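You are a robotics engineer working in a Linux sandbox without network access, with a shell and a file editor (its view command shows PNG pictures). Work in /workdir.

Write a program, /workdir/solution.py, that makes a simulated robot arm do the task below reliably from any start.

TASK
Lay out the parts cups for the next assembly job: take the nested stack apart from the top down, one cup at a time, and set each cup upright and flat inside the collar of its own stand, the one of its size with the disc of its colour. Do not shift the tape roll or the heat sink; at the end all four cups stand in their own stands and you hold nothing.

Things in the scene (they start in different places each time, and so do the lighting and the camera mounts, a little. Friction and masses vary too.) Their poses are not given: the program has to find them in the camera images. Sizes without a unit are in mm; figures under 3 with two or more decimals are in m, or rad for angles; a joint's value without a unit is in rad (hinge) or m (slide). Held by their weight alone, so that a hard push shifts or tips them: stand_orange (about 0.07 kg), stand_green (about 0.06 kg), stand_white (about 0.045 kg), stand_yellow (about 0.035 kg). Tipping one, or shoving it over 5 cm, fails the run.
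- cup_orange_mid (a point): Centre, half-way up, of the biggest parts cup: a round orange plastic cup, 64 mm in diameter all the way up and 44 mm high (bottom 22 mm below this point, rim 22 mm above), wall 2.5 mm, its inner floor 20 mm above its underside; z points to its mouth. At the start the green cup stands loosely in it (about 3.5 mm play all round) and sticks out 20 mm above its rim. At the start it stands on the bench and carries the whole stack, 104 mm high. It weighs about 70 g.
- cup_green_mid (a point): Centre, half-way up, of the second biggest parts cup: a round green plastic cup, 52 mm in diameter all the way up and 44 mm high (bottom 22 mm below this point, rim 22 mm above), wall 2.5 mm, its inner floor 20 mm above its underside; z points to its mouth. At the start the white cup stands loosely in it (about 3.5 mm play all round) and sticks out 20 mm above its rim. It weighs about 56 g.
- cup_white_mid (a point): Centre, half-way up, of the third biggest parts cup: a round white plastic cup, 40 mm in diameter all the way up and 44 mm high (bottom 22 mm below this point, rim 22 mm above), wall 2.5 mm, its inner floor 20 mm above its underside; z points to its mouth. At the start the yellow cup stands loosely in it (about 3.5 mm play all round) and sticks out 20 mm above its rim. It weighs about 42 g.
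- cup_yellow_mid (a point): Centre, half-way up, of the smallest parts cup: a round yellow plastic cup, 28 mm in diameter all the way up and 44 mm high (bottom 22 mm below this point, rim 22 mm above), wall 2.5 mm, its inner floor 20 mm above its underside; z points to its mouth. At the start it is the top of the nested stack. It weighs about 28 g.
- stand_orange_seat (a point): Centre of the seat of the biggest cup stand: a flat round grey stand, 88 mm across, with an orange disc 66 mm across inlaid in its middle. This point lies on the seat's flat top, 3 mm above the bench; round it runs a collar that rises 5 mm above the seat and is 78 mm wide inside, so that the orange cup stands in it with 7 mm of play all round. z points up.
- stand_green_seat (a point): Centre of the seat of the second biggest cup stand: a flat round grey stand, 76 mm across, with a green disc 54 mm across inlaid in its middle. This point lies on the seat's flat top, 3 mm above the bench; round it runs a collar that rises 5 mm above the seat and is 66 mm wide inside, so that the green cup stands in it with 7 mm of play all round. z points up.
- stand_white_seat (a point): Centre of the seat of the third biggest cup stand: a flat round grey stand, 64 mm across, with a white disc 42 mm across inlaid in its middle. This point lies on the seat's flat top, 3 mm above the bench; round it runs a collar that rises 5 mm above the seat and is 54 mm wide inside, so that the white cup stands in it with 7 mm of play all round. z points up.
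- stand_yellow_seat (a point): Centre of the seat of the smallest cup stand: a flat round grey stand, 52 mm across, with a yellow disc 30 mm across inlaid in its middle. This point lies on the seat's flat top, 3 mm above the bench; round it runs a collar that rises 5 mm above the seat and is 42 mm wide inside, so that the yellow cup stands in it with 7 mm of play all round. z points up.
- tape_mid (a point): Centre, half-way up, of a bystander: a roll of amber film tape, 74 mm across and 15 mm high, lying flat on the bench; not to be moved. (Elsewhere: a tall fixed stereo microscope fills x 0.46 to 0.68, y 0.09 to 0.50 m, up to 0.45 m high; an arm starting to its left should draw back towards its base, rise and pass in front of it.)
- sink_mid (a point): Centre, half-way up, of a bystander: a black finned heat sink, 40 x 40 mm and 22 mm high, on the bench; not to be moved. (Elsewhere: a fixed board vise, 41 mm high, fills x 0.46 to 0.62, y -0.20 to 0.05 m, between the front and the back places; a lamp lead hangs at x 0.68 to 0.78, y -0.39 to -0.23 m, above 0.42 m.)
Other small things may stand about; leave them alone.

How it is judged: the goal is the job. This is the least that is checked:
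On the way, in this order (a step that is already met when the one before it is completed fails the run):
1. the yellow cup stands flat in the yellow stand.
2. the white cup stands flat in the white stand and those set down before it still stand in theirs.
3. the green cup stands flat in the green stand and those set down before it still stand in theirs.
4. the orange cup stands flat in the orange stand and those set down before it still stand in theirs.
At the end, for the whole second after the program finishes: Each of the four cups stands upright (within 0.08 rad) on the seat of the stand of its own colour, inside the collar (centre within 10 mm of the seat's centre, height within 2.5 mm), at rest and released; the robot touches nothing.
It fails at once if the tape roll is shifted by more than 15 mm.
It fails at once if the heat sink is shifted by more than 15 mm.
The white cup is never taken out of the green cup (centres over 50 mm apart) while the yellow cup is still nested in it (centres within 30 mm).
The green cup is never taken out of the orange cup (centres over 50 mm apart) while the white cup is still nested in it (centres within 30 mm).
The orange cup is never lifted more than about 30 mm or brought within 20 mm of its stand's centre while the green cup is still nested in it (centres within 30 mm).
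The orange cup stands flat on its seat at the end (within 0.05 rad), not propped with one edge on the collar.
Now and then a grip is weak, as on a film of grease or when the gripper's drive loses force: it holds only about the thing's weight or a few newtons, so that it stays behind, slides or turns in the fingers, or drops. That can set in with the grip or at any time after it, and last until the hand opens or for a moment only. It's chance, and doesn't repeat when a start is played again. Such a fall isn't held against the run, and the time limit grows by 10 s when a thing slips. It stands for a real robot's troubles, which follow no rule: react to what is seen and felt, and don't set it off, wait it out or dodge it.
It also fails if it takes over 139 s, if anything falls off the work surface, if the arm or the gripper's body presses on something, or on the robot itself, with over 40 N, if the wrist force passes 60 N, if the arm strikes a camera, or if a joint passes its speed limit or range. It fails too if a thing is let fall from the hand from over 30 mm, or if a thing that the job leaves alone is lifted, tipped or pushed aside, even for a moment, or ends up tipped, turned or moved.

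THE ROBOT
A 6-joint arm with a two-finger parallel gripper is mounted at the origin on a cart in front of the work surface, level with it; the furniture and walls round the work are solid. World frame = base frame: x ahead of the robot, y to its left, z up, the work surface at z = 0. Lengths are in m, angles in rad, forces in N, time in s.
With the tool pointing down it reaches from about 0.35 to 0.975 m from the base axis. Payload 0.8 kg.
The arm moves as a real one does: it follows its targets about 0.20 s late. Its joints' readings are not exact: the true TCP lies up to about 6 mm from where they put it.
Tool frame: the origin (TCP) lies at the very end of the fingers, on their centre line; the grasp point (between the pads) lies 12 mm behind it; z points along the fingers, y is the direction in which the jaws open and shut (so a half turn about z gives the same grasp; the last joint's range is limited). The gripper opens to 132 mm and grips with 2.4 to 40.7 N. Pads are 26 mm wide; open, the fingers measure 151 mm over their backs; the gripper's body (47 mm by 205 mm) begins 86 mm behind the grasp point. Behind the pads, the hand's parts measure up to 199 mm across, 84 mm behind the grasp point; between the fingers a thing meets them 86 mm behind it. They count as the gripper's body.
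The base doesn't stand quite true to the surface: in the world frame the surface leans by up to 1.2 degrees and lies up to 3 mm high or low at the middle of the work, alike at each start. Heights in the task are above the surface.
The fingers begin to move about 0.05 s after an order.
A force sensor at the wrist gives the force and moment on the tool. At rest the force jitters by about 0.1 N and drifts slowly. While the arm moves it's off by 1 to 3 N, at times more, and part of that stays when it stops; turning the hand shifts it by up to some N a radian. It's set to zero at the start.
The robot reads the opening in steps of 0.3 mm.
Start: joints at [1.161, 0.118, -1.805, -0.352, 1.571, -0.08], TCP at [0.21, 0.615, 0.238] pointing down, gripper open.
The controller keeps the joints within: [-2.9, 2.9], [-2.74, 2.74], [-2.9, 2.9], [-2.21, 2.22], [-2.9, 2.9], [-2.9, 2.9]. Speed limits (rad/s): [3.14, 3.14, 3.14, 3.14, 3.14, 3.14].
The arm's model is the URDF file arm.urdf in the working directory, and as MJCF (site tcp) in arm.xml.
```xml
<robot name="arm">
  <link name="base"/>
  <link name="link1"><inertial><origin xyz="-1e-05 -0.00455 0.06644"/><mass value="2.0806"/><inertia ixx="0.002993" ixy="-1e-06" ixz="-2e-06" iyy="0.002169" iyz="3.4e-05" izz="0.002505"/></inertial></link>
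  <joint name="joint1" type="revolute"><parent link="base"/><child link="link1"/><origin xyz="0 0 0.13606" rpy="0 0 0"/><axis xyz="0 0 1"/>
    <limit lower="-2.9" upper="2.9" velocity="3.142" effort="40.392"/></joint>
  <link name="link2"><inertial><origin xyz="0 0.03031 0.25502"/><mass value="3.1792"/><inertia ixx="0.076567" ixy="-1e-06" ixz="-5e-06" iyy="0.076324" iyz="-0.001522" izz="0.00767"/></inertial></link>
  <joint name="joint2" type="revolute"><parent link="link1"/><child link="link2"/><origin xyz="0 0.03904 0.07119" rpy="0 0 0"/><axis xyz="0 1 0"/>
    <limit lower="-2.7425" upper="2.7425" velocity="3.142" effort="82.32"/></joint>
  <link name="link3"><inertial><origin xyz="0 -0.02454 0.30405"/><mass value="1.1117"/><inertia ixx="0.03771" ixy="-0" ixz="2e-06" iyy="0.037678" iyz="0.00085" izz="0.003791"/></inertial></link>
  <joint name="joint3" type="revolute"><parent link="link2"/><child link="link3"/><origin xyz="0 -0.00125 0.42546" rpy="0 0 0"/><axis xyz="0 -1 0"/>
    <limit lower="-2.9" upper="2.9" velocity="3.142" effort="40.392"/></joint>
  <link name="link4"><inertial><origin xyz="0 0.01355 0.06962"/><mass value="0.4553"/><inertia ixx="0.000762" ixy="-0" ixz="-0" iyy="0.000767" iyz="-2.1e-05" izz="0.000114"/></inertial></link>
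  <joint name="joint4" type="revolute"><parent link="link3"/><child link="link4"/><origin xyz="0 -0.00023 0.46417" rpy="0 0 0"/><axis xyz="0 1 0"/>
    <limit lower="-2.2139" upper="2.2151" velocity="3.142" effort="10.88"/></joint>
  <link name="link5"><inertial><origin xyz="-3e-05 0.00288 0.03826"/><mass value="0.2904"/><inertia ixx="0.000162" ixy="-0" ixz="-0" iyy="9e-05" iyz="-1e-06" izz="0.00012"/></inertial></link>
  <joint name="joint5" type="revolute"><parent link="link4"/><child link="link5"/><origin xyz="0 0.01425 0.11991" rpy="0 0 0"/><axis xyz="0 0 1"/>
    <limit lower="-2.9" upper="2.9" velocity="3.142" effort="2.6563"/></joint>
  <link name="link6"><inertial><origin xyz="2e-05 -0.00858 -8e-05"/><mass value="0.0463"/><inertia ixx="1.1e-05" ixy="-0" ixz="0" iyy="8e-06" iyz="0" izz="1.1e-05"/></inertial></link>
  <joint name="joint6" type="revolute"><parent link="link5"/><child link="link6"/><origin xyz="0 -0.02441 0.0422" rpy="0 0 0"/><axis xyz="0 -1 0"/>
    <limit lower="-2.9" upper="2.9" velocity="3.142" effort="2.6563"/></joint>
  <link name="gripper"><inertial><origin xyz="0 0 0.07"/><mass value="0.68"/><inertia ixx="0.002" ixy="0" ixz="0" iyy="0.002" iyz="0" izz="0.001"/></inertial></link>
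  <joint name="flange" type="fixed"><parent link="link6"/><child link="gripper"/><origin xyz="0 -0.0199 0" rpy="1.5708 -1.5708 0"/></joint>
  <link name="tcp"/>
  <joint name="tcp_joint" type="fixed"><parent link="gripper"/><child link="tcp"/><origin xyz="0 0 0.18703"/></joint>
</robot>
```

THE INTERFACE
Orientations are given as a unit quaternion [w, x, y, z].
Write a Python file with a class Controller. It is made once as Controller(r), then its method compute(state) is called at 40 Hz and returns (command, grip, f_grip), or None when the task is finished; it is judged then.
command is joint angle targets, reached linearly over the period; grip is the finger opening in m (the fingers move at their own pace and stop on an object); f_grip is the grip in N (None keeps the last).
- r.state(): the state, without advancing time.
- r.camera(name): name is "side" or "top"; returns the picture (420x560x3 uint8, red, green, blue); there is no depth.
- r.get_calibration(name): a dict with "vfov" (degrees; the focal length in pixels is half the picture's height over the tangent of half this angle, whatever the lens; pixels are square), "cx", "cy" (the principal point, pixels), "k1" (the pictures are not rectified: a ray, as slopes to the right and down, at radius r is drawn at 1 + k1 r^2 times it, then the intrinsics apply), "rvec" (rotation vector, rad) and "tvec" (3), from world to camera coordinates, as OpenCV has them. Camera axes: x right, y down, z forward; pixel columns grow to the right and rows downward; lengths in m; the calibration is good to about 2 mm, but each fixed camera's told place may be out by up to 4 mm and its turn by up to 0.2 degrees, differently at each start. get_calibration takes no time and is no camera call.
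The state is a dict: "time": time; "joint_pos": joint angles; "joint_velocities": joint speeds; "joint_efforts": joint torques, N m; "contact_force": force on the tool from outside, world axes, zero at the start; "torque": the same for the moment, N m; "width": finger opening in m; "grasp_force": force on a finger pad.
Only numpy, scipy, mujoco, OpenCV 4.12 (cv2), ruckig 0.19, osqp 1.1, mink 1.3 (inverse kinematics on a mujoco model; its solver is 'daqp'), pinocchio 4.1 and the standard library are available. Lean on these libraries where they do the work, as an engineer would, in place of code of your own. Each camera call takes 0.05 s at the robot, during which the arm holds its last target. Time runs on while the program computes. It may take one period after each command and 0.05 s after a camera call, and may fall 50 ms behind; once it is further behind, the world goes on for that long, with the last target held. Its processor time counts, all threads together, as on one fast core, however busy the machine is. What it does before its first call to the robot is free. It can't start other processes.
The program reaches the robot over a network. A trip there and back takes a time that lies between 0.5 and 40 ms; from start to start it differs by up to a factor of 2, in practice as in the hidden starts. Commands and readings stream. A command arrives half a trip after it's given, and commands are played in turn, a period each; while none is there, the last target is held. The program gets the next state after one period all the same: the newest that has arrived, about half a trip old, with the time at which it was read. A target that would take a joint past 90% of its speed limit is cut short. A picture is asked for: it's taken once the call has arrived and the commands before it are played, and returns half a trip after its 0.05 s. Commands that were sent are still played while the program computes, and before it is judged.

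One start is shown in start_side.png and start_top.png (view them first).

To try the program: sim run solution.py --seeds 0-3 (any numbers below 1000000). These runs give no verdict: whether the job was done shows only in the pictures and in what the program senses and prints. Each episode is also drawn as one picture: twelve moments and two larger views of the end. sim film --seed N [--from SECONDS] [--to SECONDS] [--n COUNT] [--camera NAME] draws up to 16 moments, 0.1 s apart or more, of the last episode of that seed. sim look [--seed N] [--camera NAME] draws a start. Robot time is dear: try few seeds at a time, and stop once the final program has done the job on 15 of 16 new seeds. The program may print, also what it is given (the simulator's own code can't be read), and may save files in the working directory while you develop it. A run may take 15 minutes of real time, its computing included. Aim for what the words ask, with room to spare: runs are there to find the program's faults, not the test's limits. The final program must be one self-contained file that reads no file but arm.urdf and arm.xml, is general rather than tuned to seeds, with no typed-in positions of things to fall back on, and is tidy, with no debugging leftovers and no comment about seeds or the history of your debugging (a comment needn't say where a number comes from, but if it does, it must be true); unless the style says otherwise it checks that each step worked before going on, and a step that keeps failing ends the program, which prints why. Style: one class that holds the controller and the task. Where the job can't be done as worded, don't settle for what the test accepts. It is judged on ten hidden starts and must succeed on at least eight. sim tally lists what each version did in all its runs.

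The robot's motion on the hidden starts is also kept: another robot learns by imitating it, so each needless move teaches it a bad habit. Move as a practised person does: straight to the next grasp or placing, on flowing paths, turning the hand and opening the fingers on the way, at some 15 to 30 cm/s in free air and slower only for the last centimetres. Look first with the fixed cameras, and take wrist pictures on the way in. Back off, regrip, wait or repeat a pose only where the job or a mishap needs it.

View /workdir/start_side.png

View /workdir/start_top.png

```bash
cd /workdir; ls -la; cat arm.xml; sim --help; sim run --help; sim look --help; sim film --help; nproc; which python python3
```

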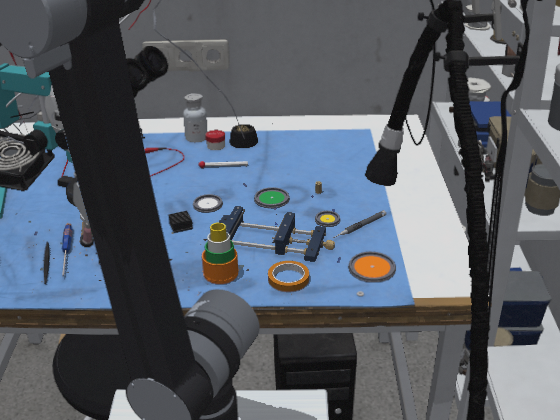

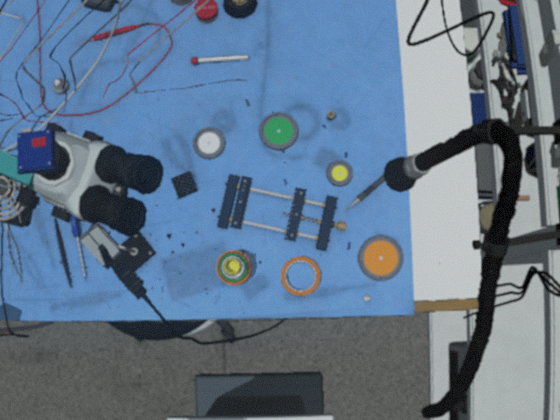

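```text
total 740
drwxr-xr-x  3 agent agent   4096 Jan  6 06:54 .
drwxr-xr-x 23 root  root    4096 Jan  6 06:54 ..
-rw-r--r--  1 agent agent   3028 Jan  1  1970 arm.urdf
-rw-r--r--  1 agent agent   2073 Jan  1  1970 arm.xml
drwxr-xr-x  2 agent agent   4096 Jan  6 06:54 pics
-rw-r--r--  1 agent agent 328480 Jan  1  1970 start_side.png
-rw-r--r--  1 agent agent 404147 Jan  1  1970 start_top.png
<mujoco model="arm">
  <compiler angle="radian" eulerseq="XYZ"/>
  <worldbody>
    <body name="link1" pos="0 0 0.13606" euler="0 0 0">
      <joint name="joint1" axis="0 0 1" range="-2.9 2.9" armature="0.207"/>
      <inertial pos="-1e-05 -0.00455 0.06644" mass="2.0806" fullinertia="0.002993 0.002169 0.002505 -1e-06 -2e-06 3.4e-05"/>
      <body name="link2" pos="0 0.03904 0.07119" euler="0 0 0">
        <joint name="joint2" axis="0 1 0" range="-2.7425 2.7425" armature="0.396"/>
        <inertial pos="0 0.03031 0.25502" mass="3.1792" fullinertia="0.076567 0.076324 0.00767 -1e-06 -5e-06 -0.001522"/>
        <body name="link3" pos="0 -0.00125 0.42546" euler="0 0 0">
          <joint name="joint3" axis="0 -1 0" range="-2.9 2.9" armature="0.128"/>
          <inertial pos="0 -0.02454 0.30405" mass="1.1117" fullinertia="0.03771 0.037678 0.003791 -0 2e-06 0.00085"/>
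          <body name="link4" pos="0 -0.00023 0.46417" euler="0 0 0">
            <joint name="joint4" axis="0 1 0" range="-2.2139 2.2151" armature="0.0216"/>
            <inertial pos="0 0.01355 0.06962" mass="0.4553" fullinertia="0.000762 0.000767 0.000114 -0 -0 -2.1e-05"/>
            <body name="link5" pos="0 0.01425 0.11991" euler="0 0 0">
              <joint name="joint5" axis="0 0 1" range="-2.9 2.9" armature="0.00568"/>
              <inertial pos="-3e-05 0.00288 0.03826" mass="0.2904" fullinertia="0.000162 9e-05 0.00012 -0 -0 -1e-06"/>
              <body name="link6" pos="0 -0.02441 0.0422" euler="0 0 0">
                <joint name="joint6" axis="0 -1 0" range="-2.9 2.9" armature="0.00251"/>
                <inertial pos="2e-05 -0.00858 -8e-05" mass="0.0463" fullinertia="1.1e-05 8e-06 1.1e-05 -0 0 0"/>
                <body name="gripper" pos="0 -0.0199 0" euler="1.5708 -1.5708 0">
                  <inertial pos="0 0 0.070" mass="0.68" diaginertia="0.002 0.002 0.001"/>
                  <site name="tcp" pos="0 0 0.18703"/>
                </body>
              </body>
            </body>
          </body>
        </body>
      </body>
    </body>
  </worldbody>
</mujoco>usage: sim [-h] {run,look,film,tally} ...

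positional arguments:
  {run,look,film,tally}

options:
  -h, --help            show this help message and exit
usage: sim run [-h] [--seeds SEEDS] [--film] program

positional arguments:
  program

options:
  -h, --help     show this help message and exit
  --seeds SEEDS
  --film
usage: sim look [-h] [--seed SEED] [--camera CAMERA]

options:
  -h, --help       show this help message and exit
  --seed SEED
  --camera CAMERA
usage: sim film [-h] [--seed SEED] [--from START] [--to STOP] [--n N]
                [--camera CAMERA]

options:
  -h, --help       show this help message and exit
  --seed SEED
  --from START
  --to STOP
  --n N
  --camera CAMERA
4
/bin/python
/bin/python3
```

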